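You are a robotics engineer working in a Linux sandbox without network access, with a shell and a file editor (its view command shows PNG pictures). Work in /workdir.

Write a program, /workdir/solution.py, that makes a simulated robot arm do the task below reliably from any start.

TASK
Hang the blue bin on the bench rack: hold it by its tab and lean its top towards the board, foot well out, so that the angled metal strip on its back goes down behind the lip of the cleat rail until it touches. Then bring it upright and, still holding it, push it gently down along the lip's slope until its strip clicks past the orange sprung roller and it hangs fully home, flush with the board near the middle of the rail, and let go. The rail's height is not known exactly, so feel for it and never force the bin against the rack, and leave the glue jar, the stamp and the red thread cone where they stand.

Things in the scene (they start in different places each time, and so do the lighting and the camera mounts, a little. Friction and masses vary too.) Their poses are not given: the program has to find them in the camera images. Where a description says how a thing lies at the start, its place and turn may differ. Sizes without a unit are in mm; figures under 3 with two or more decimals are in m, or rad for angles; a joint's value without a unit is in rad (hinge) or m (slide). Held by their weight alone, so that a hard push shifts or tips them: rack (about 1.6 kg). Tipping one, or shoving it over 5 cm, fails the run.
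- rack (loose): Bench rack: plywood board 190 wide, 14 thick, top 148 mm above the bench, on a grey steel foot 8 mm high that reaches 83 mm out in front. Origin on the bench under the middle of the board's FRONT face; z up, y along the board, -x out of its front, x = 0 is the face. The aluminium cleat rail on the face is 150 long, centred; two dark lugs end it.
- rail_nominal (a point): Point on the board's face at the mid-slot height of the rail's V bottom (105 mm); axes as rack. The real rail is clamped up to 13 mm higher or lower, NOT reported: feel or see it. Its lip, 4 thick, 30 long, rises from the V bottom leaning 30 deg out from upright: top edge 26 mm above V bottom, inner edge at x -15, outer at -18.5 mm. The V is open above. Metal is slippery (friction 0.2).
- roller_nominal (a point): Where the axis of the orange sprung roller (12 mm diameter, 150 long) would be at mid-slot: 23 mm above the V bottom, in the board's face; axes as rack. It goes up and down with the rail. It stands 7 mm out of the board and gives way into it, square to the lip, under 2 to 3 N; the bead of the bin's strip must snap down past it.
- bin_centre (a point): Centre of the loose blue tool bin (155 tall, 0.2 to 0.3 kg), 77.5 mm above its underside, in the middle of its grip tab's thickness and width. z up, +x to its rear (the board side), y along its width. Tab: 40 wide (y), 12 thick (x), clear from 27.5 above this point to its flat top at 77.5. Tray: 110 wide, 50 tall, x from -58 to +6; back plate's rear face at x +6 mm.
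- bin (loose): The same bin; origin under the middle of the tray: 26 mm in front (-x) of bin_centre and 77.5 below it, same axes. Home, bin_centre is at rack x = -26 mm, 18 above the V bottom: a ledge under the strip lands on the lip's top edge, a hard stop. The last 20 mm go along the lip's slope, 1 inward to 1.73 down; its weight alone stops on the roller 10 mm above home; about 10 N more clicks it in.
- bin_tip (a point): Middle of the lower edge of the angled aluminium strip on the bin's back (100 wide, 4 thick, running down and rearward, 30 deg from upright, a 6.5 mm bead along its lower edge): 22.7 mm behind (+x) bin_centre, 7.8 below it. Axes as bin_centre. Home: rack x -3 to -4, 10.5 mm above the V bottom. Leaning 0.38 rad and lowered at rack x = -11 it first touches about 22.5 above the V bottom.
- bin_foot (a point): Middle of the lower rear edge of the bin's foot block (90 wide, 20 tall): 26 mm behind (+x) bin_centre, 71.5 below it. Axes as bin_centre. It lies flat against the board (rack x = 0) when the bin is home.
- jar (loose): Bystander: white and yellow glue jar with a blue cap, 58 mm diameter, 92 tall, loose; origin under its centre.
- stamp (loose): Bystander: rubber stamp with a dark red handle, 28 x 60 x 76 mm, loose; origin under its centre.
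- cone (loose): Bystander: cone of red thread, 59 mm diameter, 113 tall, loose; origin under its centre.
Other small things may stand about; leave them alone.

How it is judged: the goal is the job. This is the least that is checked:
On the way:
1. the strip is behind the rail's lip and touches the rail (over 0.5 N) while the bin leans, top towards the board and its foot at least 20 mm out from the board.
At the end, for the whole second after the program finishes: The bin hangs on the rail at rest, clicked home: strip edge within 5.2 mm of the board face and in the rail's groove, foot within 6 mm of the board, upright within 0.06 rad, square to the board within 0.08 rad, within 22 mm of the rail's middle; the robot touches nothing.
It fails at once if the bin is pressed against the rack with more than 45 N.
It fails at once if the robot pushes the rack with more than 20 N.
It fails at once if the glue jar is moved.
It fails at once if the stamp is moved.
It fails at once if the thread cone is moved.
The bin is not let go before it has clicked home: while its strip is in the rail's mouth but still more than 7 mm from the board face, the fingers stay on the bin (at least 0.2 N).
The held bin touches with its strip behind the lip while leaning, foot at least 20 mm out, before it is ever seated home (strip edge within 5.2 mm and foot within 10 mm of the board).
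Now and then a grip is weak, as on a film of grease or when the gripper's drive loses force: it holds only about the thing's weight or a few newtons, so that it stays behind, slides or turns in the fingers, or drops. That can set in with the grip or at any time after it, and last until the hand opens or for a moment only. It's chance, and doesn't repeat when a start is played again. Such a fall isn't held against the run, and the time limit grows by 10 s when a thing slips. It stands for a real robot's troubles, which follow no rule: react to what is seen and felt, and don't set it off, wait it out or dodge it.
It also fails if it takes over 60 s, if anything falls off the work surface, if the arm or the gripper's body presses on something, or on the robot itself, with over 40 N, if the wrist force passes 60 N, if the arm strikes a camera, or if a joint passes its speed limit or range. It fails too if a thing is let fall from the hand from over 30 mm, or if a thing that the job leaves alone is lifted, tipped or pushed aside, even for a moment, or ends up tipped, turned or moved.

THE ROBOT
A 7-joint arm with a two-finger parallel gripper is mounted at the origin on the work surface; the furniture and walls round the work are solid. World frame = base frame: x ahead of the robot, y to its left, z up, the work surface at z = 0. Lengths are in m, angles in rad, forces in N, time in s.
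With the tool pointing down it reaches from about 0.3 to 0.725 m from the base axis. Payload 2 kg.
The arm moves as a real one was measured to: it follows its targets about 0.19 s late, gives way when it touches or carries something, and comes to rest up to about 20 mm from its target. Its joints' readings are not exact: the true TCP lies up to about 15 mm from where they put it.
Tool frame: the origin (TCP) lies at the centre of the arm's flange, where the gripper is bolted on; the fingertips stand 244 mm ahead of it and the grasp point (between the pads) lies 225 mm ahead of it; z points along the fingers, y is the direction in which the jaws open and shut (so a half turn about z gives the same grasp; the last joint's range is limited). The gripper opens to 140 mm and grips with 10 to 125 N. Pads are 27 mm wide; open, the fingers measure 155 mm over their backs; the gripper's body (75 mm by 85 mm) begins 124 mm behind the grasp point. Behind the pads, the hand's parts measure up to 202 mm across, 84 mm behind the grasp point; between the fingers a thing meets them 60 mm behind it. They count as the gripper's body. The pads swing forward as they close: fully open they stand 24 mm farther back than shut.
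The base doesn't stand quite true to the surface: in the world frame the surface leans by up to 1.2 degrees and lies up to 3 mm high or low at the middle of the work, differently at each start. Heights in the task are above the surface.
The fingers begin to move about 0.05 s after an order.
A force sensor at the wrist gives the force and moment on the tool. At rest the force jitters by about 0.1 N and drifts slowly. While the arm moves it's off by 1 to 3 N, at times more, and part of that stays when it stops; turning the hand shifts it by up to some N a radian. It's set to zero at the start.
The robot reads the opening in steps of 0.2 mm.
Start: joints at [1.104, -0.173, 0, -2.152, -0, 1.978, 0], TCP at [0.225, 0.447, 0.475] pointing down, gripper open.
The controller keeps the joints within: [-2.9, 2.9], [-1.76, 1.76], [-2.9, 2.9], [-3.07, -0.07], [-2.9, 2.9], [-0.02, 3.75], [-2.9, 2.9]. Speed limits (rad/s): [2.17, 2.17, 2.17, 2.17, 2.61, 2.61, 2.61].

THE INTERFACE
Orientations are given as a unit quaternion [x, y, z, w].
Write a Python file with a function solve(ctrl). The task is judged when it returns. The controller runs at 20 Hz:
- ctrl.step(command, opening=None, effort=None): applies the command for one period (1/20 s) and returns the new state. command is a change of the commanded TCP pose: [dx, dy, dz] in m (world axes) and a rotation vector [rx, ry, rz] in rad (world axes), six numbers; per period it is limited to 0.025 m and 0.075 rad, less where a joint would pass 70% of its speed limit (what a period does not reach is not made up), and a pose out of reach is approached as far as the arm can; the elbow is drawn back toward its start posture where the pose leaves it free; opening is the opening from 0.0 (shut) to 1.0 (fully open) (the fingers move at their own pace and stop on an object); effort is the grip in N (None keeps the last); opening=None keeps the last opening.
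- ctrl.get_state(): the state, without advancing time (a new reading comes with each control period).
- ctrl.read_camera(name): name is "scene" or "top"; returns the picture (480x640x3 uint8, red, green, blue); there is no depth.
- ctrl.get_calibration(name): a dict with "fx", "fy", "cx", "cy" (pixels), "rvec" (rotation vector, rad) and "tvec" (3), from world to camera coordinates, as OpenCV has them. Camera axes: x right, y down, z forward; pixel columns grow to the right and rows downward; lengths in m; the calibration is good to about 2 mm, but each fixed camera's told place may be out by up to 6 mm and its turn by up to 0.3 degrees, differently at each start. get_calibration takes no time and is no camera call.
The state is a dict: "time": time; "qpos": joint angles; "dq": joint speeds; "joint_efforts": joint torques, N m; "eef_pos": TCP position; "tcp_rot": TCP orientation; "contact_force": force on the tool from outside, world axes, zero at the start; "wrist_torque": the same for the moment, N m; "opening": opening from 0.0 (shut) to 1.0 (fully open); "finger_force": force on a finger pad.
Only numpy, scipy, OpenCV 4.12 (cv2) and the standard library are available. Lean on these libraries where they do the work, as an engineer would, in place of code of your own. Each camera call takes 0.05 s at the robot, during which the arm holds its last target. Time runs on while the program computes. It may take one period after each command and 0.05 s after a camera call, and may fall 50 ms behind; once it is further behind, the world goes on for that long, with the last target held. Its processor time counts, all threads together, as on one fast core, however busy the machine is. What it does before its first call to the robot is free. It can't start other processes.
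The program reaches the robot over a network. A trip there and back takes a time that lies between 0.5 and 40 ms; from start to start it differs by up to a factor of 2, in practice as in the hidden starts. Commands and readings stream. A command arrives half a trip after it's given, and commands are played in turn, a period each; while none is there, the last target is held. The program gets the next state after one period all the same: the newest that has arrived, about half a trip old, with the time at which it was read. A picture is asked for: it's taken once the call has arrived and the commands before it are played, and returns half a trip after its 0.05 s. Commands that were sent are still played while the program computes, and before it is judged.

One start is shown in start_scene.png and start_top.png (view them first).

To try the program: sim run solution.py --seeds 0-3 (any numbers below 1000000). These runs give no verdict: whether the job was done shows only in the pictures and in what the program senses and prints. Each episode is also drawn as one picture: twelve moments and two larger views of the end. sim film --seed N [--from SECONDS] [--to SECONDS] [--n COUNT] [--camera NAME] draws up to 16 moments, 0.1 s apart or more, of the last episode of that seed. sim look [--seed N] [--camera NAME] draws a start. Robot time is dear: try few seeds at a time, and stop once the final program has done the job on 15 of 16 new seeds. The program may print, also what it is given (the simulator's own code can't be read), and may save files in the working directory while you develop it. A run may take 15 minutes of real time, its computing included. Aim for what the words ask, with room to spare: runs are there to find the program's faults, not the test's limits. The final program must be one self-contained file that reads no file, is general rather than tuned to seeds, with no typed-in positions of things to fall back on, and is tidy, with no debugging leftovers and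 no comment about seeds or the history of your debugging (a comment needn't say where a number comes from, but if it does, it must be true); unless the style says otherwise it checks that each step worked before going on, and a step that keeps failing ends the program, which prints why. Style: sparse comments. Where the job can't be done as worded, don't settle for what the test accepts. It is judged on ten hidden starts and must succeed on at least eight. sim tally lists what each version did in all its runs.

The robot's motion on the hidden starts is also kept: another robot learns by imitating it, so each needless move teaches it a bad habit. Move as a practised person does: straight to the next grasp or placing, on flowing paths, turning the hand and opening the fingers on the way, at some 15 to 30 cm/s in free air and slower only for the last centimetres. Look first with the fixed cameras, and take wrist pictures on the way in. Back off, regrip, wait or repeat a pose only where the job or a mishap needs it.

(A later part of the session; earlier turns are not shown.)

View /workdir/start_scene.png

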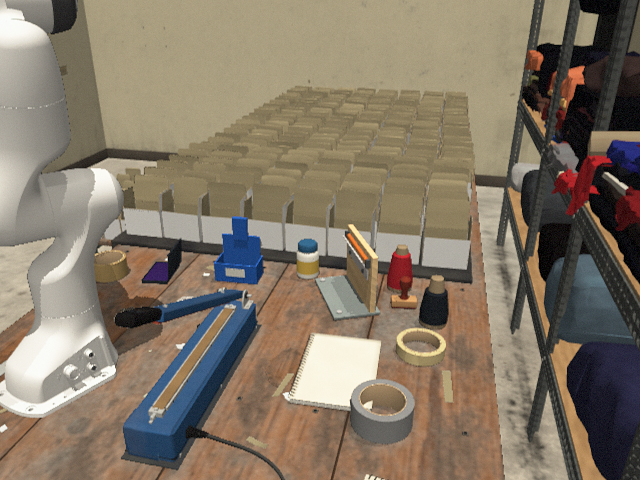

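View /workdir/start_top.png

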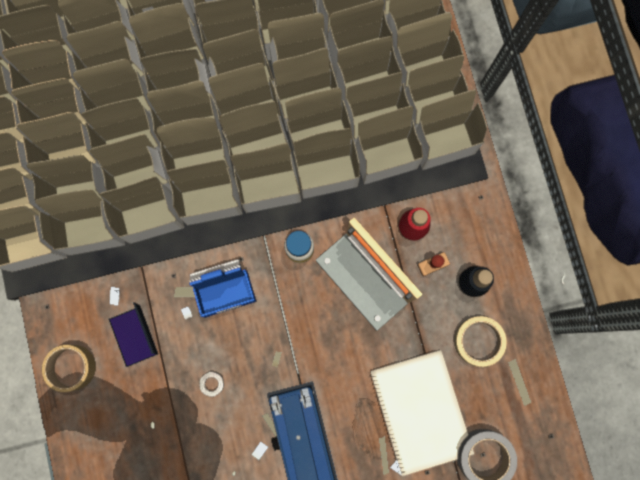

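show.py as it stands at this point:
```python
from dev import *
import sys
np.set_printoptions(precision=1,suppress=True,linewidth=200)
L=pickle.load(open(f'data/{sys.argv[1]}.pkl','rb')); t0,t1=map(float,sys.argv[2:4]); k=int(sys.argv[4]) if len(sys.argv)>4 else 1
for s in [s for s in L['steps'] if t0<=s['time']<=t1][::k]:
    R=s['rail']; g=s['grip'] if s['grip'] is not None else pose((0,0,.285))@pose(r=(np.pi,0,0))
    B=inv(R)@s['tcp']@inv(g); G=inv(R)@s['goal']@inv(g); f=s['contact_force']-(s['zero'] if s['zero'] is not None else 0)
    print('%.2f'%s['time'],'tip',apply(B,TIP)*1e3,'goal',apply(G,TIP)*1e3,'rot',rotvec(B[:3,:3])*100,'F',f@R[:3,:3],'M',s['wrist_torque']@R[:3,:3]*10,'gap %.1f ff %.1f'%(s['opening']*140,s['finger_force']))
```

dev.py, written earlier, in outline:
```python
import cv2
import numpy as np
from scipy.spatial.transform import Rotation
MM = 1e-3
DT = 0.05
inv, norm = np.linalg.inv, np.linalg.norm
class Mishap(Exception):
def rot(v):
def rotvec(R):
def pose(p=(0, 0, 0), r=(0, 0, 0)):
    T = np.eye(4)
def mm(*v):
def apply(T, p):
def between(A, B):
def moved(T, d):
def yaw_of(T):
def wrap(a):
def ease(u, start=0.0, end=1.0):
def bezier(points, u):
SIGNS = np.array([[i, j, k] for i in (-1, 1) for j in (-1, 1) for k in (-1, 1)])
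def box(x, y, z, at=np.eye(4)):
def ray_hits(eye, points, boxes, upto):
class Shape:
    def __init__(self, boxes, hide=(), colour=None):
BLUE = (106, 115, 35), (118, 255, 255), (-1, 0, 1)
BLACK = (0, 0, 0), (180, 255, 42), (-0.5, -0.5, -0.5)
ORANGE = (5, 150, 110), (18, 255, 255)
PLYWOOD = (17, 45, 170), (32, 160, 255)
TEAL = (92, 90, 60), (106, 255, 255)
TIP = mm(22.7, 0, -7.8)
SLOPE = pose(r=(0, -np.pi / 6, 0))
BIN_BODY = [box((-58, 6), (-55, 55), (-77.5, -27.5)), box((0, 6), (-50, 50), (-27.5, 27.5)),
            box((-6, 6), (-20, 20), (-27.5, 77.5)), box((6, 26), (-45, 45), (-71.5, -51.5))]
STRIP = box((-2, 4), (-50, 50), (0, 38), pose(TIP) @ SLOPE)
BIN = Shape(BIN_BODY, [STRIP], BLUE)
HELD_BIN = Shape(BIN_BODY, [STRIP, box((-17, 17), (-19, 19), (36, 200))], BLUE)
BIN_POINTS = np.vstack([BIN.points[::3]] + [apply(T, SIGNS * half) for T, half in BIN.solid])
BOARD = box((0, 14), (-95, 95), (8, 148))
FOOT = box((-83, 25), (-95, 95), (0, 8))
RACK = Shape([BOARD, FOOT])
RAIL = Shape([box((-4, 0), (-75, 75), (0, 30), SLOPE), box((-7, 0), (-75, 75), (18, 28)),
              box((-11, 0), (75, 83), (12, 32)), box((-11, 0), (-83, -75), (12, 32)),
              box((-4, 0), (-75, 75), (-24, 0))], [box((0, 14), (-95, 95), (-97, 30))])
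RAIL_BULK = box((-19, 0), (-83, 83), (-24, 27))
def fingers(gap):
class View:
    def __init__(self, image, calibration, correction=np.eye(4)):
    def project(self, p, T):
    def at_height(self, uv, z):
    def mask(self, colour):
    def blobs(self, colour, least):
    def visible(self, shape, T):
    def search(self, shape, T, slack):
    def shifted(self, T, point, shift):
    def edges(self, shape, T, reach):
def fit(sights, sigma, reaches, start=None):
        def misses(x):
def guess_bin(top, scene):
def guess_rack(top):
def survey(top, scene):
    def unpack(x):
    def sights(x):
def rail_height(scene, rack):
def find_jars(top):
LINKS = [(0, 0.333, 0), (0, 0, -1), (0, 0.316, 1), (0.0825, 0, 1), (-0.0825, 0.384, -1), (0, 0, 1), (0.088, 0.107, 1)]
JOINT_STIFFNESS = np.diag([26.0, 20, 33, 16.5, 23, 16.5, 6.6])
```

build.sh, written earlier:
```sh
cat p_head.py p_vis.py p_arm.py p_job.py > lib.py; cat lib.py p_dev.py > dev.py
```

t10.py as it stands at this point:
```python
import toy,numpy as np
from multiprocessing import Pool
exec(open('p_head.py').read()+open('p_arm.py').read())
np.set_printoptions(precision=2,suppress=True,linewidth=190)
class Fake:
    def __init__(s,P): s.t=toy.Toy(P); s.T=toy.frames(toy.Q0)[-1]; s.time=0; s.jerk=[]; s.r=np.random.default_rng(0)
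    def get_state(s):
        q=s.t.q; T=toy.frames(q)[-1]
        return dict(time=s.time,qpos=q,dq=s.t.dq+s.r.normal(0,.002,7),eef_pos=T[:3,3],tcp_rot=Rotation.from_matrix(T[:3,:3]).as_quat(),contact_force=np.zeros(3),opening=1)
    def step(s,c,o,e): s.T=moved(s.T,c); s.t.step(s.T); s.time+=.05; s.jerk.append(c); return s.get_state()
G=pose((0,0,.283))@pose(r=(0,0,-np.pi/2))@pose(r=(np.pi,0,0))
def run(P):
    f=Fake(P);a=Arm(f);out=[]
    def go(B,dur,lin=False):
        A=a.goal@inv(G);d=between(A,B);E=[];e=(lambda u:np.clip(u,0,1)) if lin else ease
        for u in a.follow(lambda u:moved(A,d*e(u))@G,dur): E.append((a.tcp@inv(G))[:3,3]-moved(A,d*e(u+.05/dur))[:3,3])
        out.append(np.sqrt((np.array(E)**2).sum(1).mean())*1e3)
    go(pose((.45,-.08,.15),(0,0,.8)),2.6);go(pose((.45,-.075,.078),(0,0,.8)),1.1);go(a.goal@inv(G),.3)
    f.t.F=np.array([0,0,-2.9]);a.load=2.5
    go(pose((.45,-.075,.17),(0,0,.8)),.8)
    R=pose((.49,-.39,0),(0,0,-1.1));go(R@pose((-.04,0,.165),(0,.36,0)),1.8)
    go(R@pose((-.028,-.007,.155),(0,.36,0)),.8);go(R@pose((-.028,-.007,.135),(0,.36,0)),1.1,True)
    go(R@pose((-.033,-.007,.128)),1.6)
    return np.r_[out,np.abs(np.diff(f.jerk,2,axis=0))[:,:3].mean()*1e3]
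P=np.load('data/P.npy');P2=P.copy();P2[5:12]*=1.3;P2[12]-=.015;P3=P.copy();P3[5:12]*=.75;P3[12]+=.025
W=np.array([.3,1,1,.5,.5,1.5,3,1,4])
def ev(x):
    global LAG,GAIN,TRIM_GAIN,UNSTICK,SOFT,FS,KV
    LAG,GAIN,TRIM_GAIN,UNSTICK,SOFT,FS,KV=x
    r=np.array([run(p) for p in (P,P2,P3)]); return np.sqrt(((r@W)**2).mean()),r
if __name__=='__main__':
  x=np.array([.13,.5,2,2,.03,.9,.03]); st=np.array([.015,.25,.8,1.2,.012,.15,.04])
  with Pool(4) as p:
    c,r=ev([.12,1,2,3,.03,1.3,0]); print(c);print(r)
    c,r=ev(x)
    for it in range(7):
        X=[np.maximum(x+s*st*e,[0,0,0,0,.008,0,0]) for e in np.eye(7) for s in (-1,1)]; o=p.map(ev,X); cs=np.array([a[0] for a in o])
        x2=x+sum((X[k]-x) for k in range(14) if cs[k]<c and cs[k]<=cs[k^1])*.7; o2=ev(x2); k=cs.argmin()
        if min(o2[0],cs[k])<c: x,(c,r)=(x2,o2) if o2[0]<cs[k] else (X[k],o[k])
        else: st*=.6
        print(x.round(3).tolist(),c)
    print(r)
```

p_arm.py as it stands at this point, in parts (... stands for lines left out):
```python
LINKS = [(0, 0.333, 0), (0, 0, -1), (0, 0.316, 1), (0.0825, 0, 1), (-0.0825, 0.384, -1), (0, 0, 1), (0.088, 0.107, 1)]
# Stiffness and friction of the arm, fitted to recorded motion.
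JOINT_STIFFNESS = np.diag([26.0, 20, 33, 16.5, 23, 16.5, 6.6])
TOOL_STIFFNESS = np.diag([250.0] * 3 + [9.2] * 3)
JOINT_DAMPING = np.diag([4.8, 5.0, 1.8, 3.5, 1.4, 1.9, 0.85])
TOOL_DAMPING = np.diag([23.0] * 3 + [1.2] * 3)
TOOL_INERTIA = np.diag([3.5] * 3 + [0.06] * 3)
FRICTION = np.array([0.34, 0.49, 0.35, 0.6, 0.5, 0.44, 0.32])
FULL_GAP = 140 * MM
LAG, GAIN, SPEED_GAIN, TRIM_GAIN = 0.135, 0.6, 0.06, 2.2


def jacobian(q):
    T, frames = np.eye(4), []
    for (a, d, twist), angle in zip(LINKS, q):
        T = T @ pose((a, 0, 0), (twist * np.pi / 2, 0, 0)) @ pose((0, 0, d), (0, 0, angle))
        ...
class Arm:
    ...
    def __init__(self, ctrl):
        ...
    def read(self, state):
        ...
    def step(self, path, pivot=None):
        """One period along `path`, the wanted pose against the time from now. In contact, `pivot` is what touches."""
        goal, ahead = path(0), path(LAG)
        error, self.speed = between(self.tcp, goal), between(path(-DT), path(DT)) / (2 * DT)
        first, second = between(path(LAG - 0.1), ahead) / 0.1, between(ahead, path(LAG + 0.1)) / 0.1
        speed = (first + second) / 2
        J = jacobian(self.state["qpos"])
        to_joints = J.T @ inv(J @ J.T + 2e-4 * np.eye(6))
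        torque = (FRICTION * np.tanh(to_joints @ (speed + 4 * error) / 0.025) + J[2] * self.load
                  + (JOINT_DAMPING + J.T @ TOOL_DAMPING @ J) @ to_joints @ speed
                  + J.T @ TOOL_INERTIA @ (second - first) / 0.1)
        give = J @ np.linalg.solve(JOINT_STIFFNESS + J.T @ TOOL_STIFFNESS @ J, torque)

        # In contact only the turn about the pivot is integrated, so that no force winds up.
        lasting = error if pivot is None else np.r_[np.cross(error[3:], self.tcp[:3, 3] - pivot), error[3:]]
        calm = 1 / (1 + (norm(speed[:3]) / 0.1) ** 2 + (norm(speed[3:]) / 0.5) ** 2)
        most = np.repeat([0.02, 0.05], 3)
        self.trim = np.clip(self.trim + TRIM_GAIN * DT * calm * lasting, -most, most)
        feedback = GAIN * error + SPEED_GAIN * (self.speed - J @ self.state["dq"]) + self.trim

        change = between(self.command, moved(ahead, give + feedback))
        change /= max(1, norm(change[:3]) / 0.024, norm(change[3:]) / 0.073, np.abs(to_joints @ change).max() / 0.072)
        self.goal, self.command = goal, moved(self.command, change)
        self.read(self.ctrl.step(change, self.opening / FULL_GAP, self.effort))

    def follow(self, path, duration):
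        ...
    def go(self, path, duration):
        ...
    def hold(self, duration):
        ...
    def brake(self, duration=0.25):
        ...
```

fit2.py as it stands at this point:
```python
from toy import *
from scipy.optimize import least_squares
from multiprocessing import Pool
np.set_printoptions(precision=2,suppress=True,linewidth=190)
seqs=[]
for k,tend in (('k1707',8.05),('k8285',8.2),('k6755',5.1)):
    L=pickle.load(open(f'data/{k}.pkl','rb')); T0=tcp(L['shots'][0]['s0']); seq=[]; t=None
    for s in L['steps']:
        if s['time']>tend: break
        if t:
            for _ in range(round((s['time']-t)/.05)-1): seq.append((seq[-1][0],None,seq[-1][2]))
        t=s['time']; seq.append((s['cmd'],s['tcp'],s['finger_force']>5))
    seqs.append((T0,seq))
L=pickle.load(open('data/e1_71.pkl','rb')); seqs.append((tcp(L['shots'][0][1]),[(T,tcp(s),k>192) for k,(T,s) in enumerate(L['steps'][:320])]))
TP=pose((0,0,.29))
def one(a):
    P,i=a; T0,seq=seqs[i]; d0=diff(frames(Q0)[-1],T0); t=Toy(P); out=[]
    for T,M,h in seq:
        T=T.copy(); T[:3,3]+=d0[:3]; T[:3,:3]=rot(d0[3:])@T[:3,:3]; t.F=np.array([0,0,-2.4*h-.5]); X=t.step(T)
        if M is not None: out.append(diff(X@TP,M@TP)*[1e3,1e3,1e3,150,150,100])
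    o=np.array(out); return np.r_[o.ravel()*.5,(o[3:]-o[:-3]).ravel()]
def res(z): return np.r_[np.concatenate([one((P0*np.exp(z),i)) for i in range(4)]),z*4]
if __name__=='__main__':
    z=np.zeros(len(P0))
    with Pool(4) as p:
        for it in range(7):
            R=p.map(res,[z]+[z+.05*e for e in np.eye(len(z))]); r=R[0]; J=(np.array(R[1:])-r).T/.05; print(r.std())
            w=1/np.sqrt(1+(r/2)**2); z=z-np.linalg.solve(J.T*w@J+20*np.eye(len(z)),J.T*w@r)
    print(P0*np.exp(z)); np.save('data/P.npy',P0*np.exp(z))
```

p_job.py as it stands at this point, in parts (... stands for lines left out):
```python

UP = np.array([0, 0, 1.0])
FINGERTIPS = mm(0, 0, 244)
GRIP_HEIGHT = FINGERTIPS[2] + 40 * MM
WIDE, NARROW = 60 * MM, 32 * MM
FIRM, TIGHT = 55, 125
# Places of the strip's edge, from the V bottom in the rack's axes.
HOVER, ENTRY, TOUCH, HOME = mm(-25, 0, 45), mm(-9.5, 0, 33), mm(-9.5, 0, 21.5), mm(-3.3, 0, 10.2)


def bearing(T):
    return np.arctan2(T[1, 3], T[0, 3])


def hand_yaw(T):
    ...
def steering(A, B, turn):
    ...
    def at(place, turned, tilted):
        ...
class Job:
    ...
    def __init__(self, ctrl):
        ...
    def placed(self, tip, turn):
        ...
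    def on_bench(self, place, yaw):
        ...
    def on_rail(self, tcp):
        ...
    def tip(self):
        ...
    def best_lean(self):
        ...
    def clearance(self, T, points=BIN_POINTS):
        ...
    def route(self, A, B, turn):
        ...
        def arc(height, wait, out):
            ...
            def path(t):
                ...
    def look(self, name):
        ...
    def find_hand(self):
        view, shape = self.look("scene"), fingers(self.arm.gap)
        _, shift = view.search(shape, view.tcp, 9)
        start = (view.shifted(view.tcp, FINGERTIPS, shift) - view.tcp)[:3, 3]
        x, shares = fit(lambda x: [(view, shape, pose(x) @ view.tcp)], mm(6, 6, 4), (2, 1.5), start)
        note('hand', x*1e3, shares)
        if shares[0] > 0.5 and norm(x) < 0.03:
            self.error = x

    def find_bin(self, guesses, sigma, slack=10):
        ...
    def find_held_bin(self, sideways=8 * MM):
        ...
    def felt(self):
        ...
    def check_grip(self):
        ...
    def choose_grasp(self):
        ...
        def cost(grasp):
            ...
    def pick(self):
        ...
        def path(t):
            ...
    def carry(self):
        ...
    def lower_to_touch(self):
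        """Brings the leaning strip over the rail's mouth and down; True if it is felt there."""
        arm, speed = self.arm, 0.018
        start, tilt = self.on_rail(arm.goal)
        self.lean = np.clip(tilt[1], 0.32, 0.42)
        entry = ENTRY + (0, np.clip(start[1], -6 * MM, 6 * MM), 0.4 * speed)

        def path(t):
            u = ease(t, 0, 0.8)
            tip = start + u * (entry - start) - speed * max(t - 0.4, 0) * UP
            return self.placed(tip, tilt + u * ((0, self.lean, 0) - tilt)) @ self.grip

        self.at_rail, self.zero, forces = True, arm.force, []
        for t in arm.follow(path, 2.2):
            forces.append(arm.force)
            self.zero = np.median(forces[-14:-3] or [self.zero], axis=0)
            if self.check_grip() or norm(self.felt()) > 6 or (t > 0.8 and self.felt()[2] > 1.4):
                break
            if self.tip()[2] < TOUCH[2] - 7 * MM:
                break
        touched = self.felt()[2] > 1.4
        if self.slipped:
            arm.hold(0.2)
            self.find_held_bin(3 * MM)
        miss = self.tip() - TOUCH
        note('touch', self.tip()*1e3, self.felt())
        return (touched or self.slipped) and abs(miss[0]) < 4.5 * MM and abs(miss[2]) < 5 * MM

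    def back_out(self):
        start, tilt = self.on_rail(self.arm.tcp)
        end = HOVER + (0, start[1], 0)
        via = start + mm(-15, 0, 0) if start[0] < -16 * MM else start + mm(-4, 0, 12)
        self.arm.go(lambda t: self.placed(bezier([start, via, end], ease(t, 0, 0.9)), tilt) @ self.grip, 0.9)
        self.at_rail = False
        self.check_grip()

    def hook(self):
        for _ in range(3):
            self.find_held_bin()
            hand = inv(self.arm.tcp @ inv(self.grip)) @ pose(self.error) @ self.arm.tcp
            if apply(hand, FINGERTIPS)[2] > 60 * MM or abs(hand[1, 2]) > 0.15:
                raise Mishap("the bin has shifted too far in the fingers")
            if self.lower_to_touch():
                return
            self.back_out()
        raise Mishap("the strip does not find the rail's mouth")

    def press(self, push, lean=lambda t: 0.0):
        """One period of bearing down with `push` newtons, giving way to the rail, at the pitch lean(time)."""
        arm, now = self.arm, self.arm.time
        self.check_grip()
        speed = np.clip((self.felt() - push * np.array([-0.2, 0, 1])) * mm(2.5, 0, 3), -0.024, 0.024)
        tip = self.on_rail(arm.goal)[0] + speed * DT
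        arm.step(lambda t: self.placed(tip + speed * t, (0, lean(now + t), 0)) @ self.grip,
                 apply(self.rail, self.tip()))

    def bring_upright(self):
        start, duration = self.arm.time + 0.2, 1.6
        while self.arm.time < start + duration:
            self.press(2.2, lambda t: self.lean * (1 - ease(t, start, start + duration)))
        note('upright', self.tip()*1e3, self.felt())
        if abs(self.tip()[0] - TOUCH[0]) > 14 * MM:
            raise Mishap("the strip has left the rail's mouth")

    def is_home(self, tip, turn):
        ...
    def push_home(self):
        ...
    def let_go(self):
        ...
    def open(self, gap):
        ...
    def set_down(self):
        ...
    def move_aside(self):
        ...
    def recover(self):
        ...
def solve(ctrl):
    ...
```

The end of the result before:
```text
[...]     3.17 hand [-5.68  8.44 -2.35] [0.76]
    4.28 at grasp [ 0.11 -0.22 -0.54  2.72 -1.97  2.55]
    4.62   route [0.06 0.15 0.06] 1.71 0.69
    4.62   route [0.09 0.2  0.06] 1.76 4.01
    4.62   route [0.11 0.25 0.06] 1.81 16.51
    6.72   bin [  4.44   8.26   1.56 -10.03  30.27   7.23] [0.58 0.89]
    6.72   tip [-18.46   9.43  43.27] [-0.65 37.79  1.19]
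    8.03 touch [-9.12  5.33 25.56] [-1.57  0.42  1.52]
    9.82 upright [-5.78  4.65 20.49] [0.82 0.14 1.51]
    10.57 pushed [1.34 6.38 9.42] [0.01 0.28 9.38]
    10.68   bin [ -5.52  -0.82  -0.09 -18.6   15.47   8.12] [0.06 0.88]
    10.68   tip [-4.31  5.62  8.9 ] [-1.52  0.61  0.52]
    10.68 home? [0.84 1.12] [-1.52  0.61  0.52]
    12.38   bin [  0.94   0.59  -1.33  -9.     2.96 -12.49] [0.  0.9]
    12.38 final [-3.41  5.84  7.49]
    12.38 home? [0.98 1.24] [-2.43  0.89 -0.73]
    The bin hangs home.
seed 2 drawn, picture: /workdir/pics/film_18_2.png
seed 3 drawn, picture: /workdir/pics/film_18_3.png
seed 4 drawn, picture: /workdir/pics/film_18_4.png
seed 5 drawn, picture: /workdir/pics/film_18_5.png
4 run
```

```bash
cd /workdir; python3 show.py k5116 6.6 11.4 2 | cut -c1-150; python3 show.py k5650 7.4 8.8 1 | cut -c1-150; cat > endz.py <<'E'
from dev import *
import sys
rows=[]
for k in sys.argv[1:]:
    L=pickle.load(open(f'data/{k}.pkl','rb')); S=[s for s in L['shots'] if s['name']=='scene']; R=L['vars']['rail']
    r=[]
    for s in (S[0],S[-3],S[-1]):
        v=View(s['img'],s['cal']); u=v.project(mm(-30,0,0),R).astype(int)
        r.append(cv2.resize(s['img'][u[1]-55:u[1]+45,u[0]-45:u[0]+45,::-1],None,fx=4,fy=4,interpolation=cv2.INTER_CUBIC))
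    rows.append(np.vstack(r))
cv2.imwrite('z1.png',np.hstack(rows))
E
python3 endz.py k6755 k6476 k5116 k5650
```

View /workdir/z1.png

```text
6.65 tip [-22.2   9.7  42.3] goal [-24.3   9.1  43.5] rot [-1.  36.9  2.1] F [ 0.4 -0.1  0. ] M [ -1.2 -11.9   0.2] gap 10.7 ff 54.7
6.75 tip [-22.6  10.6  42.9] goal [-24.3   9.1  43.5] rot [-0.9 36.9  2.3] F [0.2 0.6 0.2] M [ -0.6 -12.    0. ] gap 10.7 ff 54.7
6.85 tip [-23.   11.1  42.5] goal [-24.1   9.   43.5] rot [-0.3 37.3  2.1] F [-0.3  0.7 -0.5] M [ -0.4 -12.1  -0.2] gap 10.7 ff 54.7
6.95 tip [-22.2  10.5  42.5] goal [-22.7   8.7  43.2] rot [ 0.4 37.6  1.7] F [-0.2  0.4 -0.2] M [ -1.5 -12.3   0.1] gap 10.7 ff 54.7
7.05 tip [-19.9  10.1  43.5] goal [-20.5   8.3  42.7] rot [ 0.9 37.5  1.1] F [-0.4 -0.6  0.3] M [ -1.1 -11.5  -0.2] gap 10.7 ff 54.7
7.15 tip [-16.6   8.1  43.2] goal [-17.9   7.7  42.1] rot [ 0.5 37.1  0.9] F [ 0.2 -0.5  0.6] M [ -1.7 -11.8   0.2] gap 10.7 ff 54.7
7.25 tip [-14.6   7.5  40.9] goal [-15.1   7.2  40.3] rot [ 0.2 37.2  1. ] F [-0.2 -0.1  0.2] M [ -1.9 -11.9   0.2] gap 10.7 ff 54.7
7.35 tip [-13.9   8.4  37.9] goal [-12.6   6.6  37.9] rot [ 0.6 37.7  0.8] F [-0.3  0.4 -0.2] M [ -1.1 -11.7  -0.1] gap 10.7 ff 54.7
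7.45 tip [-12.2   7.8  34.9] goal [-10.6   6.2  35.7] rot [ 0.7 37.8  0.2] F [-0.2 -0.1 -0.6] M [ -0.7 -11.7  -0.4] gap 10.7 ff 54.7
7.55 tip [-8.5  4.9 32.3] goal [-9.6  6.  33.6] rot [-0.1 37.1  0.3] F [ 0.2 -0.4 -0.1] M [ -2.3 -12.8   0.3] gap 10.7 ff 54.7
7.65 tip [-7.9  5.1 31.1] goal [-9.5  6.  31.8] rot [-0.2 36.9  0.5] F [-0.2  0.  -0.1] M [ -0.8 -11.7  -0.1] gap 10.7 ff 54.7
7.75 tip [-9.4  7.5 29.6] goal [-9.5  6.  30. ] rot [ 0.2 37.3  0.2] F [-0.2  0.4 -0.2] M [ -1.  -11.2  -0.1] gap 10.7 ff 54.7
7.85 tip [-9.5  8.8 27.2] goal [-9.5  6.  28.2] rot [ 0.6 37.4  0. ] F [-0.   0.9 -0.1] M [  0.1 -11.5  -0.6] gap 10.7 ff 54.7
7.95 tip [-9.1  6.4 24.8] goal [-9.5  6.  26.4] rot [ 0.1 37.3  0.1] F [-2.5  0.   1.4] M [-1.9 -3.7 -0.3] gap 10.5 ff 54.9
8.05 tip [-10.5   5.9  23.6] goal [-9.9  6.  26.2] rot [-0.1 37.6  0.4] F [-0.7 -0.1  0.2] M [-2.1 -8.8  0.1] gap 10.5 ff 54.7
8.15 tip [-10.7   6.9  23.6] goal [-9.9  6.  25.5] rot [ 0.  37.6  0.1] F [-0.1 -0.  -0.1] M [ -0.6 -11.   -0.2] gap 10.7 ff 54.7
8.25 tip [-9.7  6.3 23.9] goal [-9.9  6.  24.9] rot [-0.3 36.9 -0.2] F [-0.9  0.5  1.2] M [-0.3 -6.4 -1. ] gap 10.5 ff 54.8
8.35 tip [-9.8  5.7 23.4] goal [-10.    6.   24.6] rot [-0.6 35.9  0.2] F [-1.2  0.1  0.9] M [-1.3 -5.7 -0.7] gap 10.5 ff 54.8
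8.45 tip [-9.5  5.7 23.2] goal [-10.2   6.   24.1] rot [-0.4 34.   0.1] F [-1.  -0.2  0.1] M [-0.8 -6.8 -0.5] gap 10.5 ff 54.8
8.55 tip [-8.5  5.5 23.4] goal [-10.3   6.   23.5] rot [-0.2 31.4 -0.8] F [-0.2 -0.2 -0. ] M [-0.7 -7.8 -0.5] gap 10.5 ff 54.8
8.65 tip [-7.9  5.1 23.4] goal [-10.2   6.   22.8] rot [-0.  28.4 -0.8] F [ 0.4 -0.2  0.2] M [-1.2 -8.  -0.1] gap 10.5 ff 54.7
8.75 tip [-7.7  4.8 22.8] goal [-10.    6.   22.2] rot [ 0.  25.3 -0.7] F [ 0.  -0.5 -0.4] M [-1.4 -7.5  0.1] gap 10.5 ff 54.7
8.85 tip [-7.5  4.9 21.8] goal [-9.9  6.  21.6] rot [-0.1 21.8 -0.9] F [ 0.  -0.6 -0.1] M [-1.4 -7.  -0. ] gap 10.5 ff 54.7
8.95 tip [-7.7  5.3 20.8] goal [-9.8  6.  20.9] rot [-0.1 18.4 -0.8] F [0.1 0.2 0.1] M [-1.1 -5.9 -0.1] gap 10.5 ff 54.7
9.05 tip [-7.9  5.5 20.3] goal [-9.7  6.  20.2] rot [-0.  14.9 -0.7] F [ 0.  -0.6  0.4] M [-1.  -5.9  0.1] gap 10.7 ff 54.7
9.15 tip [-7.4  5.3 20.1] goal [-9.5  6.  19.7] rot [ 0.  11.4 -0.6] F [0.2 0.2 1. ] M [-0.8 -5.   0.1] gap 10.7 ff 54.7
9.25 tip [-7.   5.1 20. ] goal [-9.4  6.  19.3] rot [ 0.1  8.2 -0.5] F [0.8 0.  0.2] M [-0.6 -5.1  0.3] gap 10.7 ff 54.7
9.35 tip [-6.7  5.1 19.9] goal [-9.1  6.  18.8] rot [ 0.1  5.4 -0.5] F [ 0.5 -0.3  1. ] M [-0.7 -4.7  0.3] gap 10.7 ff 54.8
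9.45 tip [-6.3  5.1 19.6] goal [-8.8  6.  18.4] rot [ 0.1  3.  -0.4] F [0.8 0.1 1.1] M [-0.7 -4.5  0.4] gap 10.7 ff 54.8
9.55 tip [-5.8  4.8 19. ] goal [-8.5  6.  18. ] rot [ 0.1  1.2 -0.3] F [0.9 0.2 1.1] M [-0.8 -4.6  0.5] gap 10.7 ff 54.8
9.65 tip [-5.6  4.6 18.7] goal [-8.2  6.  17.6] rot [ 0.1  0.2 -0.2] F [1.1 0.1 1.1] M [-1.1 -4.1  0.6] gap 10.7 ff 54.8
9.75 tip [-5.4  4.8 18.4] goal [-7.8  6.  17.3] rot [ 0.2 -0.1 -0.1] F [1.8 0.1 0.7] M [-1.2 -5.9  0.5] gap 10.7 ff 54.8
9.85 tip [-5.4  4.7 18.4] goal [-6.7  6.  14.9] rot [ 0.2 -0.1 -0.1] F [ 1.5 -0.3  1. ] M [-1.8 -4.8  0.5] gap 10.7 ff 54.8
9.95 tip [-4.5  5.2 16.8] goal [-5.9  6.  12.5] rot [ 0.2 -0.1 -0.1] F [ 0.6 -0.9  4. ] M [-3.7 -1.7  0.1] gap 10.7 ff 55.2
10.05 tip [-3.   6.  14.1] goal [-5.   6.  10.1] rot [ 0.3 -0.3 -0.1] F [ 0.7 -1.5  3.3] M [-4.4 -5.2  0.7] gap 10.7 ff 55.1
10.15 tip [-1.3  6.8 11.2] goal [-4.1  6.   7.7] rot [ 0.3 -0.4 -0.1] F [ 1.8 -1.   2.9] M [-3.5 -7.9  1.8] gap 10.7 ff 55.0
10.25 tip [0.5 7.2 8.3] goal [-3.1  6.   5.3] rot [ 0.4 -0.6 -0.2] F [ 2.1 -0.2  3.2] M [-3.  -9.7  1.6] gap 10.7 ff 55.2
10.35 tip [1.7 7.2 7.3] goal [-1.8  6.   3.4] rot [ 0.4 -0.7 -0.3] F [2.  0.9 6.7] M [-0.6 -3.2  1.4] gap 10.7 ff 55.4
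10.45 tip [1.9 7.3 7.3] goal [-0.7  6.   1.4] rot [ 0.4 -0.7 -0.2] F [ 0.6 -0.3  7. ] M [-3.6  1.1  1.2] gap 10.7 ff 55.5
10.66 tip [-4.5  3.9  9.1] goal [-6.8  2.7  2.7] rot [-1.7 -0.7 -0.2] F [0.5 0.4 9.8] M [-2.3  2.3  1.1] gap 10.7 ff 55.7
10.76 tip [-4.3  3.9  9.3] goal [-6.8  2.7  2.7] rot [-1.7 -0.7 -0.2] F [1.1 0.3 3.9] M [-2.6  0.1  1. ] gap 10.7 ff 55.2
10.86 tip [-4.5  3.8  9.4] goal [-6.4  2.9  4.1] rot [-1.8 -0.6 -0.2] F [3.1 0.7 0.4] M [-0.4 -7.1  1.2] gap 10.7 ff 54.7
10.96 tip [-4.5  3.8  9.4] goal [-5.1  3.6  8.9] rot [-1.8 -0.6 -0.2] F [2.3 0.6 1.2] M [-0.2 -5.   1.3] gap 10.7 ff 54.8
11.06 tip [-4.5  3.8  9.5] goal [-4.5  3.9 11.1] rot [-1.8 -0.6 -0.2] F [ 2.2  0.6 -0. ] M [-0.5 -4.7  1.2] gap 10.7 ff 54.7
11.16 tip [-5.   3.5  9.3] goal [-4.5  3.9 11.1] rot [-1.9 -0.4 -0.2] F [-0.7 -0.2  3.6] M [-0.2  1.4 -0.1] gap 20.5 ff 0.0
11.26 tip [-6.8  2.5  8.8] goal [-4.5  3.9 11.1] rot [-2.1  0.  -0.2] F [-0.9 -0.6  3. ] M [-1.4  1.5 -0.1] gap 31.9 ff 0.0
11.36 tip [-7.   2.6  9.2] goal [-4.5  3.9 11.1] rot [-2.1  0.1 -0.2] F [-0.7 -0.7  2.1] M [-1.2  0.9 -0. ] gap 31.9 ff 0.0
7.42 tip [-13.4   9.6  39.4] goal [-12.8   6.7  39.3] rot [ 0.6 38.   0.4] F [0.2 0.3 0.3] M [ -1.1 -12.2  -0.1] gap 10.7 ff 53.9
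7.47 tip [-12.   10.3  37.5] goal [-11.8   6.5  38.1] rot [ 0.9 37.9  0.5] F [0.1 1.2 0. ] M [  0.1 -12.5  -0.7] gap 10.7 ff 53.9
7.53 tip [-10.6   9.2  35.7] goal [-11.    6.3  36.9] rot [ 0.7 37.8  0.5] F [0.3 0.6 0. ] M [ -0.4 -13.1  -0.5] gap 10.7 ff 53.9
7.58 tip [-9.7  6.7 34.1] goal [-10.4   6.2  35.7] rot [ 0.2 37.7  0.5] F [ 0.5  0.1 -0.9] M [ -1.7 -13.6   0.1] gap 10.7 ff 53.9
7.62 tip [-9.4  4.2 33. ] goal [-9.9  6.1 34.7] rot [-0.3 37.8  0.5] F [ 0.2 -0.7 -0.9] M [ -3.2 -12.7   0.8] gap 10.7 ff 53.9
7.67 tip [-9.4  3.4 32.3] goal [-9.6  6.  33.7] rot [-0.4 37.9  0.5] F [ 0.2 -0.8 -0.6] M [ -3.8 -12.9   1.1] gap 10.7 ff 53.9
7.72 tip [-9.4  4.3 32. ] goal [-9.5  6.  32.7] rot [-0.2 37.9  0.3] F [ 0.1 -0.4 -0.5] M [ -2.3 -12.1   0.6] gap 10.7 ff 53.9
7.78 tip [-8.8  6.  31.5] goal [-9.5  6.  31.8] rot [ 0.1 37.8  0. ] F [-0.2  0.1  0.3] M [ -1.5 -12.1   0. ] gap 10.7 ff 53.9
7.83 tip [-8.   7.7 30.7] goal [-9.5  6.  30.9] rot [ 0.4 37.6 -0.1] F [ 0.1  0.4 -0.2] M [ -1.1 -13.   -0.2] gap 10.7 ff 53.9
7.88 tip [-7.7  8.9 29.5] goal [-9.5  6.  30. ] rot [ 0.7 37.5 -0.1] F [ 0.5  0.9 -0.1] M [ -0.  -12.9  -0.6] gap 10.7 ff 53.9
7.92 tip [-7.8  8.6 28.1] goal [-9.5  6.  29.1] rot [ 0.5 37.6  0.1] F [ 0.2  0.9 -0.3] M [ -0.6 -12.6  -0.4] gap 10.7 ff 53.9
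7.97 tip [-8.3  6.9 26.7] goal [-9.5  6.  28.2] rot [ 0.1 37.7  0.2] F [-0.2  0.9  0.5] M [ -1.2 -10.4  -0.6] gap 10.7 ff 54.0
8.03 tip [-9.1  5.3 25.6] goal [-9.5  6.  27.3] rot [-0.3 37.9  0.3] F [-1.5  0.4  1.5] M [-2.4 -5.6 -0.4] gap 10.7 ff 54.0
8.07 tip [-10.    5.   24.8] goal [-9.6  6.  27.2] rot [-0.4 38.1  0.3] F [-1.  -0.2  1.1] M [-3.3 -7.8  0.2] gap 10.7 ff 53.9
8.12 tip [-10.6   5.6  24.2] goal [-9.7  6.  27.1] rot [-0.2 38.3  0.4] F [-0.7 -0.  -0.1] M [-2.1 -9.9 -0.1] gap 10.7 ff 53.9
8.18 tip [-10.9   6.3  24.1] goal [-9.7  6.  26.7] rot [ 0.  38.4  0.3] F [-0.3 -0.1 -0.2] M [ -1.3 -12.   -0.2] gap 10.7 ff 53.9
8.22 tip [-10.3   7.   24.4] goal [-9.7  6.  26.4] rot [ 0.2 38.3  0.1] F [-0.6  0.1  0.2] M [-1.6 -9.4 -0.3] gap 10.7 ff 53.9
8.28 tip [-9.8  6.9 24.7] goal [-9.8  6.  26.1] rot [ 0.2 38.1 -0.1] F [-1.2  0.3  0.7] M [-0.3 -7.4 -1. ] gap 10.7 ff 53.9
8.32 tip [-9.5  6.  24.8] goal [-9.8  6.  25.8] rot [-0.1 37.7 -0.1] F [-1.2  0.4  1.4] M [-0.6 -6.2 -1.1] gap 10.7 ff 53.9
8.38 tip [-9.5  4.9 24.7] goal [-9.9  6.  25.7] rot [-0.4 37.2  0. ] F [-0.6  0.1  0.6] M [-1.3 -6.4 -0.5] gap 10.7 ff 53.9
8.43 tip [-9.5  4.5 24.5] goal [-10.    6.   25.5] rot [-0.6 36.5  0.2] F [-0.9  0.4  0.4] M [-1.5 -5.8 -0.7] gap 10.7 ff 53.9
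8.47 tip [-9.5  4.6 24.4] goal [-10.    6.   25.2] rot [-0.5 35.7  0.4] F [-1.4  0.3  1. ] M [-2.7 -5.7 -0.5] gap 10.7 ff 53.9
8.53 tip [-9.3  4.6 24.5] goal [-10.1   6.   25. ] rot [-0.4 34.6  0.4] F [-1.2  0.1  0.5] M [-2.  -5.7 -0.4] gap 10.7 ff 53.9
8.57 tip [-9.   4.6 24.5] goal [-10.2   6.   24.8] rot [-0.2 33.4  0.1] F [-1.1  0.8  0.5] M [-0.9 -6.3 -0.7] gap 10.7 ff 53.9
8.62 tip [-8.5  4.5 24.6] goal [-10.3   6.   24.5] rot [-0.1 32.1 -0.3] F [-0.9  0.2  0.4] M [-1.1 -7.1 -0.4] gap 10.7 ff 53.9
8.68 tip [-8.   4.4 24.7] goal [-10.4   6.   24.3] rot [-0.  30.6 -0.7] F [-0.4  0.3  0.4] M [-1.3 -7.5 -0.5] gap 10.7 ff 53.9
8.72 tip [-7.7  4.2 24.7] goal [-10.4   6.   24. ] rot [ 0.  28.9 -0.8] F [-0.1  0.3  0.2] M [-1.6 -7.9 -0.3] gap 10.7 ff 53.9
8.78 tip [-7.5  4.2 24.6] goal [-10.3   6.   23.7] rot [ 0.  27.3 -0.7] F [-0.2  0.2  0.5] M [-1.8 -7.9 -0. ] gap 10.7 ff 53.9
```

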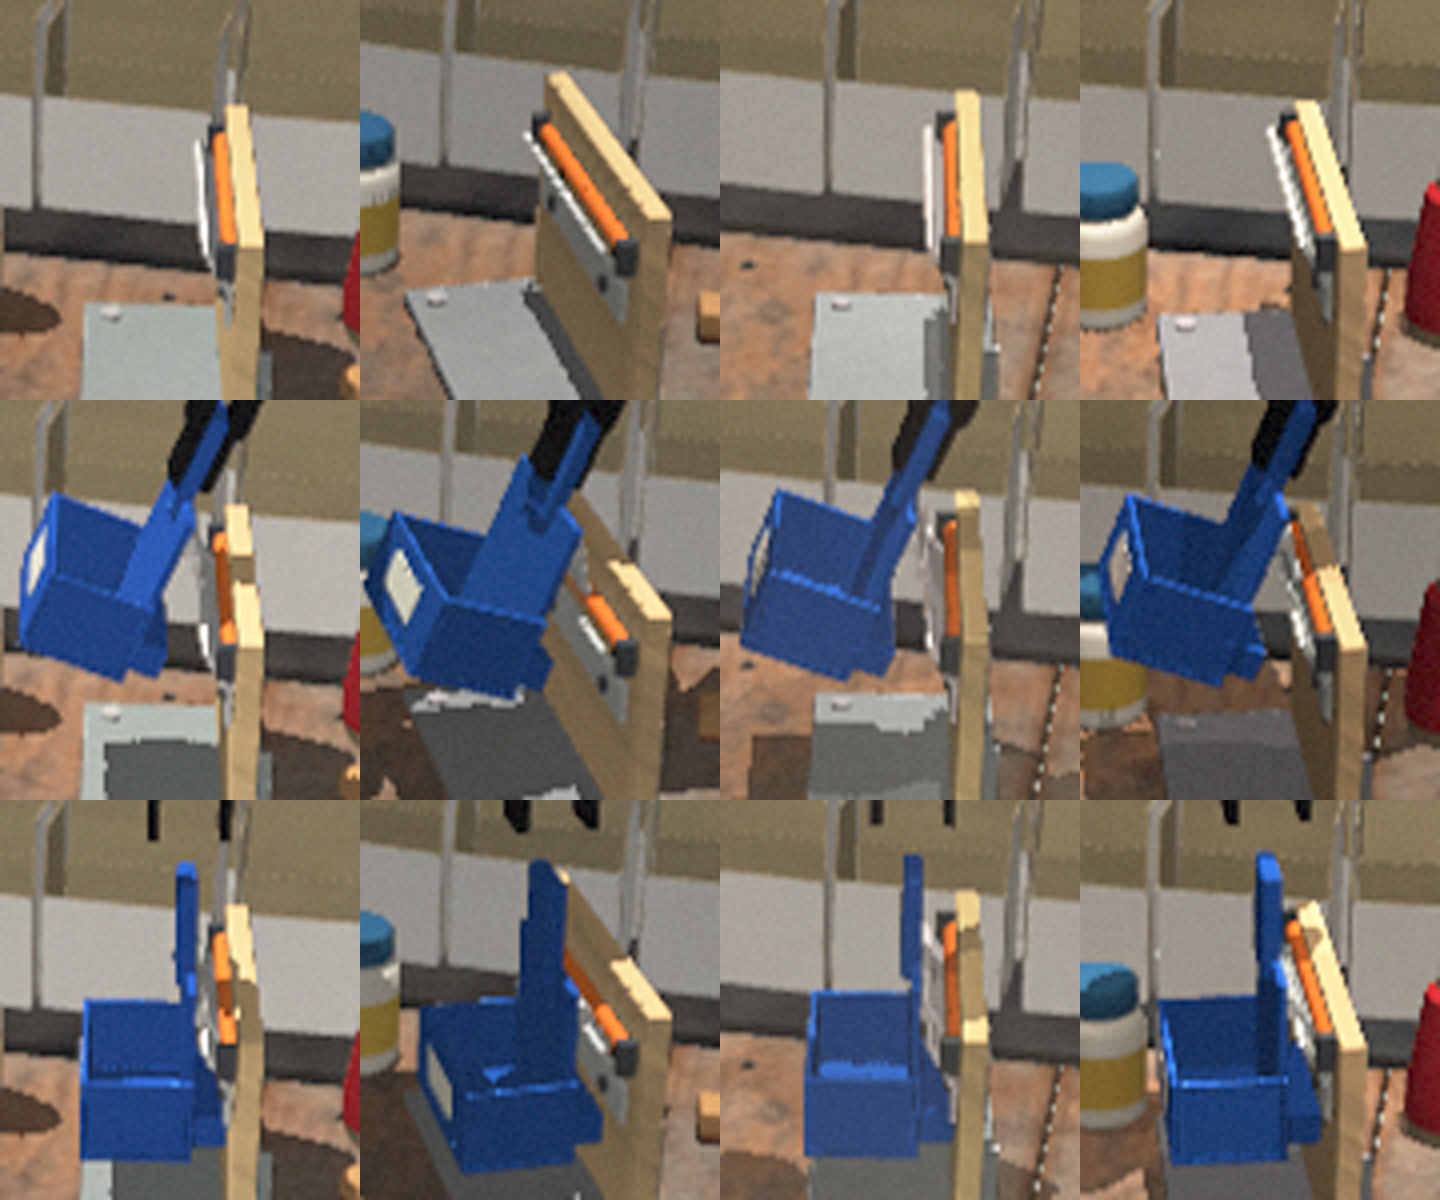

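```bash
cd /workdir; sed -i "s/(('k1707',8.05),('k8285',8.2),('k6755',5.1))/(('k1707',8.05),('k5116',7.85),('k5650',7.95),('k6755',10.7),('k6476',7.9))/; s/for i in range(4)\]/for i in range(6)]/; s/range(7):/range(5):/" fit2.py; cp data/P.npy data/P1.npy; OMP_NUM_THREADS=1 python3 fit2.py
python3 - <<'E'
s=open('t10.py').read()
s=s.replace("exec(open('p_head.py').read()+open('p_arm.py').read())","exec(open('p_head.py').read()+open('p_arm.py').read().replace('(FRICTION * np.tanh(to_joints @ (speed + 4 * error) / 0.025)','(FS*FRICTION * np.tanh(to_joints @ (speed + UNSTICK * error) / SOFT)'))")
s=s.replace("for u in a.follow(lambda u:moved(A,d*e(u))@G,dur): E.append((a.tcp@inv(G))[:3,3]-moved(A,d*e(u+.05/dur))[:3,3])","for u in a.follow(lambda u:moved(A,d*e(u/dur))@G,dur): E.append((a.tcp@inv(G))[:3,3]-moved(A,d*e((u+.05)/dur))[:3,3])").replace("KV","SPEED_GAIN")
s=s.replace("x=np.array([.13,.5,2,2,.03,.9,.03])","x=np.array([.135,.6,2.2,4,.025,1,.06])").replace("ev([.12,1,2,3,.03,1.3,0])","ev(x)").replace("3,1,4]","3,1,9]")
open('t10.py','w').write(s)
E
OMP_NUM_THREADS=1 python3 t10.py
```

```text
1.106440460380845
0.8415308547101705
0.789552740660517
0.7849623393807613
0.7840005152032936
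[222.44   9.5    0.63   0.96   0.6    0.11   0.51   0.06   0.5    0.33   0.41   0.3    0.07   0.03   0.03   0.79   0.66   1.33   0.79   0.62   0.68   0.53   1.01   0.97]
20.58975145938739
[[2.23 0.73 0.63 1.48 4.98 1.45 0.81 2.05 0.63]
 [3.34 1.03 1.13 2.1  4.34 1.79 1.98 2.08 0.57]
 [2.76 1.03 0.87 2.37 6.45 2.32 0.93 2.15 0.68]]
[0.135, 0.6, 2.2, 4.0, 0.025, 1.0, 0.06] 20.58975145938739
[0.135, 0.6, 2.2, 4.0, 0.025, 1.0, 0.06] 20.58975145938739
[0.135, 0.6, 2.2, 4.0, 0.025, 1.0, 0.05] 20.504780807017905
[0.139, 0.6, 2.2, 4.0, 0.025, 1.0, 0.05] 20.483261719020934
[0.139, 0.6, 1.912, 4.0, 0.025, 1.0, 0.05] 20.460114240110656
[0.139, 0.6, 1.912, 4.0, 0.025, 1.0, 0.05] 20.460114240110656
[0.139, 0.6, 1.912, 4.0, 0.025, 1.0, 0.05] 20.460114240110656
[[2.51 0.73 0.71 1.39 4.79 1.5  0.88 2.07 0.59]
 [3.76 1.08 1.24 1.99 4.25 1.84 2.   2.05 0.53]
 [2.5  0.96 0.9  2.28 6.38 2.29 1.02 2.14 0.64]]
```

```bash
cd /workdir; python3 - <<'E'
s=open('p_arm.py').read()
s=s.replace("[0.34, 0.49, 0.35, 0.6, 0.5, 0.44, 0.32]","[0.15, 0.5, 0.1, 0.55, 0.3, 0.42, 0.3]").replace("0.135, 0.6, 0.06, 2.2","0.135, 0.6, 0.055, 2.0")
open('p_arm.py','w').write(s)
s=open('p_job.py').read()
s=s.replace("mm(-9.5, 0, 33), mm(-9.5, 0, 21.5)","mm(-10.8, 0, 32), mm(-10, 0, 21)")
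s=s.replace("mm(-25, 0, 45)","mm(-25, 0, 44)")
s=s.replace('''        start = (view.shifted(view.tcp, FINGERTIPS, shift) - view.tcp)[:3, 3]
        x, shares = fit(lambda x: [(view, shape, pose(x) @ view.tcp)], mm(6, 6, 4), (2, 1.5), start)
''','''        axes = rot(bearing(view.tcp) * UP)
        start = (view.shifted(view.tcp, FINGERTIPS, shift) - view.tcp)[:3, 3] @ axes
        x, shares = fit(lambda x: [(view, shape, pose(axes @ x) @ view.tcp)], mm(4.5, 9, 3), (2, 1.5), start)
''').replace("self.error = x\n","self.error = axes @ x\n")
s=s.replace('''        touched = self.felt()[2] > 1.4
        if self.slipped:
            arm.hold(0.2)
            self.find_held_bin(3 * MM)
        miss = self.tip() - TOUCH
        note('touch', self.tip()*1e3, self.felt())
        return (touched or self.slipped) and abs(miss[0]) < 4.5 * MM and abs(miss[2]) < 5 * MM
''','''        note('touch', self.tip()*1e3, self.felt())
        if self.slipped:
            arm.hold(0.2)
            self.find_held_bin(3 * MM)

    def in_mouth(self):
        return np.all(np.abs(self.tip() - TOUCH)[::2] < mm(4, 6.5))

    def bed_in(self):
        """Still leaning, lets the strip settle between lip and roller; True once it rests there."""
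        resting = 0
        for _ in range(40):
            if not self.in_mouth():
                break
            self.press(2.4, lambda t: self.lean, outward=0.25)
            resting = resting + 1 if self.felt()[2] > 1.4 and self.felt()[0] > -0.8 else 0
            if resting >= 4:
                note('bedded', self.tip()*1e3, self.felt())
                return True
        return False
''').replace('"""Brings the leaning strip over the rail\'s mouth and down; True if it is felt there."""','"""Brings the leaning strip over the rail\'s mouth, and down until it is felt."""')
s=s.replace("            if self.lower_to_touch():\n","            self.lower_to_touch()\n            if self.bed_in():\n")
s=s.replace("def press(self, push, lean=lambda t: 0.0):","def press(self, push, lean=lambda t: 0.0, outward=-0.15):").replace("np.array([-0.2, 0, 1])","np.array([outward, 0, 1])")
s=s.replace("ease(t, start, start + duration)))","ease(t, start, start + duration)), outward=0.0)").replace("self.arm.time + 0.2, 1.6","self.arm.time + LAG, 1.5")
open('p_job.py','w').write(s)
E
sh build.sh; sim run dev.py --seeds 6-11 | grep -v -e route -e survey -e 'at grasp' -e drawn
```

```text
seed 6: ran (14.13 s, 0.12 s of it while the program computed)
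  peaks (forces smoothed over 0.04 s; joint_speed as a share of its limit): {'wrist_N': 7.84, 'joint_speed': 0.55}
  printed:
    log k4333
    0.22 rack [ 495.02 -385.9    -1.32] -0.97 h 118.0 bin [458.32 -37.48  78.04] -0.47 jars [[ 0.5  -0.17]] lean 0.35
    2.73 hand [-4.95 10.34 -3.21] [0.86]
    6.58   bin [ 6.41  9.17  1.11 -6.42 17.65 14.84] [0.63 0.94]
    6.58   tip [-17.66  12.07  41.88] [ 0.29 36.71  2.11]
    7.92 touch [-11.21   6.08  24.14] [-0.57 -0.03  2.46]
    8.62 bedded [-11.4    6.33  24.54] [-0.04 -0.11  1.91]
    10.28 upright [-5.84  6.61 23.42] [1.83 0.87 2.27]
    11.03 pushed [ 0.65  7.77 11.9 ] [ 0.31 -0.28  9.63]
    11.12   bin [-5.16 -0.01 -1.49 -8.43 16.2  -3.18] [0.05 1.  ]
    11.12   tip [-4.62  7.61 10.  ] [-0.64  0.74 -0.26]
    11.12 home? [0.8  1.02] [-0.64  0.74 -0.26]
    12.83   bin [ 0.13  0.5  -0.65 -5.69 -1.17 -1.46] [0.   0.99]
    12.83 final [-4.49  8.03  9.37]
    12.83 home? [0.82 1.08] [-1.2   0.63 -0.4 ]
    The bin hangs home.
seed 7: ran (13.85 s, 0.13 s of it while the program computed)
  peaks (forces smoothed over 0.04 s; joint_speed as a share of its limit): {'wrist_N': 8.03, 'joint_speed': 0.47}
  printed:
    log k9807
    0.23 rack [ 458.66 -335.03   -5.06] -0.92 h 116.65 bin [440.9  -83.4   76.82] 0.05 jars [[ 0.52 -0.15]] lean 0.35
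    2.89 hand [-5.55  8.41 -4.03] [0.89]
    6.34   bin [ 4.75  5.35 -0.24 -6.43 25.06 14.13] [0.81 0.89]
    6.34   tip [-18.44   8.25  40.37] [ 0.14 37.29  1.74]
    7.74 touch [-11.48   5.49  23.67] [-0.09  0.04  2.58]
    8.39 bedded [-11.47   5.74  23.6 ] [ 0.15 -0.3   2.  ]
    10.04 upright [-5.6   5.36 21.95] [1.46 0.52 2.45]
    10.74 pushed [ 1.52  6.58 11.16] [ 1.24 -0.32  9.16]
    10.84   bin [ -5.35   0.03  -1.13 -17.65  18.44  -4.4 ] [0.16 1.  ]
    10.84   tip [-3.84  6.37  9.49] [-1.51  0.88 -0.53]
    10.84 home? [0.92 1.07] [-1.51  0.88 -0.53]
    12.55   bin [ 0.47  0.1  -0.34 -4.21  8.44  0.72] [0.1  0.99]
    12.55 final [-3.45  6.44  8.95]
    12.55 home? [0.98 1.12] [-1.93  1.73 -0.47]
    The bin hangs home.
seed 8: ran (14.29 s, 0.13 s of it while the program computed)
  peaks (forces smoothed over 0.04 s; joint_speed as a share of its limit): {'wrist_N': 7.91, 'joint_speed': 0.48}
  printed:
    log k9274
    0.23 rack [ 462.47 -359.73    0.13] -0.73 h 115.82 bin [ 473.57 -132.98   76.77] -0.74 jars [[ 0.52 -0.24]] lean 0.35
    3.18 hand [-3.42  8.64 -1.12] [0.69]
    6.64   bin [ 4.88  5.41  1.01  5.6   7.9  11.09] [0.8  0.95]
    6.64   tip [-18.12   6.93  42.57] [ 1.25 35.63  1.43]
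    8.09 touch [-11.2    6.19  22.82] [ 0.22 -0.36  2.78]
    8.79 bedded [-11.18   6.12  22.71] [ 0.5  -0.34  1.68]
    10.44 upright [-6.89  6.77 21.51] [ 1.33 -0.24  2.54]
    11.19 pushed [-0.    6.85 10.14] [0.92 0.06 9.71]
    11.29   bin [ -3.21   0.02  -0.31  -2.28  10.83 -11.01] [0.02 0.98]
    11.29   tip [-3.29  6.61  9.56] [-0.07  0.23 -1.05]
    11.29 home? [1.   1.06] [-0.07  0.23 -1.05]
    12.99   bin [ 0.18  0.4  -0.27 -4.1   1.26 -1.17] [0.   0.96]
    12.99 final [-3.12  6.95  9.26]
    12.99 home? [1.03 1.09] [-0.48  0.35 -1.17]
    The bin hangs home.
seed 9: ran (15.85 s, 0.13 s of it while the program computed)
  peaks (forces smoothed over 0.04 s; joint_speed as a share of its limit): {'wrist_N': 7.29, 'joint_speed': 0.44}
  printed:
    log k1118
    0.23 rack [ 506.38 -316.84   -0.47] -0.74 h 112.15 bin [442.36 -40.39  76.59] 2.29 jars [[ 0.52 -0.14]] lean 0.35
    2.69 hand [-2.98 10.76 -1.06] [0.82]
    8.69   bin [ 4.41  6.26 -1.07  6.32 28.45 13.24] [0.85 0.94]
    8.69   tip [-19.53   5.55  39.63] [ 0.42 37.51  1.72]
    10.24 touch [-10.7    6.57  22.17] [0.41 0.39 2.75]
    10.44 bedded [-10.66   6.61  22.15] [0.13 0.19 2.52]
    12.09 upright [-5.83  6.07 20.72] [1.32 0.38 1.93]
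    12.74 pushed [0.98 6.44 9.84] [1.48 0.07 8.79]
    12.85   bin [-4.03  0.44 -0.91 -5.47  3.19 -6.61] [0.   0.95]
    12.85   tip [-2.99  6.69  8.79] [-0.42 -0.53 -0.4 ]
    12.85 home? [1.05 1.13] [-0.42 -0.53 -0.4 ]
    14.55   bin [  1.26   0.19  -1.22  -7.25  12.21 -11.96] [0.   0.99]
    14.55 final [-1.82  6.54  7.3 ]
    14.55 home? [1.22 1.27] [-1.14  0.69 -1.6 ]
    The bin hangs home.
seed 10: ran (13.61 s, 0.2 s of it while the program computed)
  peaks (forces smoothed over 0.04 s; joint_speed as a share of its limit): {'wrist_N': 7.68, 'joint_speed': 0.43}
  printed:
    log k9065
    0.30 rack [ 470.73 -319.15   -1.05] -1.12 h 106.63 bin [457.1  -28.1   79.51] -0.2 jars [[ 0.53 -0.12]] lean 0.35
    2.70 hand [ 0.35 14.42  2.04] [0.65]
    6.16   bin [ 6.12  5.08 -1.04 -5.29 27.6  19.9 ] [0.57 0.91]
    6.16   tip [-18.33   7.92  39.24] [ 0.3  37.75  2.34]
    7.71 touch [-11.     6.44  21.48] [-0.01 -0.3   2.  ]
    8.16 bedded [-11.18   6.26  21.35] [0.67 0.2  2.05]
    9.81 upright [-5.53  5.6  19.26] [1.46 0.38 2.56]
    10.51 pushed [0.77 7.92 8.4 ] [1.05 1.05 8.62]
    10.61   bin [ -5.5   -1.82   1.82 -18.15  -7.42 -27.96] [0.13 0.93]
    10.61   tip [-4.69  5.31 10.28] [-1.41 -1.51 -2.76]
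    10.61 home? [0.79 0.99] [-1.41 -1.51 -2.76]
    12.31   bin [-0.28 -0.7   0.1  -5.6   2.15 -2.25] [0.06 0.94]
    12.31 final [-5.01  4.52 10.34]
    12.31 home? [0.75 0.99] [-1.97 -1.29 -2.99]
    The bin hangs home.
seed 11: ran (13.88 s, 0.12 s of it while the program computed)
  peaks (forces smoothed over 0.04 s; joint_speed as a share of its limit): {'wrist_N': 8.15, 'joint_speed': 0.33}
  printed:
    log k5782
    0.23 rack [ 447.05 -313.12   -1.13] -1.18 h 94.75 bin [ 404.98 -166.25   74.89] -1.09 jars [[ 0.51 -0.12]] lean 0.35
    3.17 hand [-7.74 10.51 -1.93] [0.5]
    6.68   bin [-8.4   5.65 -6.02  0.61 18.51  3.65] [0.45 0.87]
    6.68   tip [-34.16   6.61  39.62] [ 0.27 36.81  0.57]
    8.18 touch [-10.76   6.68  23.45] [ 0.09 -0.08  2.89]
    8.38 bedded [-10.68   6.67  23.46] [ 0.06 -0.11  2.24]
    10.03 upright [-7.18  6.13 20.81] [ 0.59 -0.26  2.49]
    10.78 pushed [-0.32  9.14  9.48] [1.63 0.18 8.61]
    10.88   bin [-3.43 -2.21  1.91  8.52 30.19 20.01] [0.11 0.77]
    10.88   tip [-3.81  7.46 10.46] [1.47 2.1  1.9 ]
    10.88 home? [0.92 0.98] [1.47 2.1  1.9 ]
    12.58   bin [-1.5   0.19 -0.72 -1.57 13.06 26.42] [0.07 0.74]
    12.58 final [-5.46  8.22  9.49]
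    12.58 home? [0.68 1.07] [1.32 3.39 4.56]
    The bin hangs home.
6 run
```

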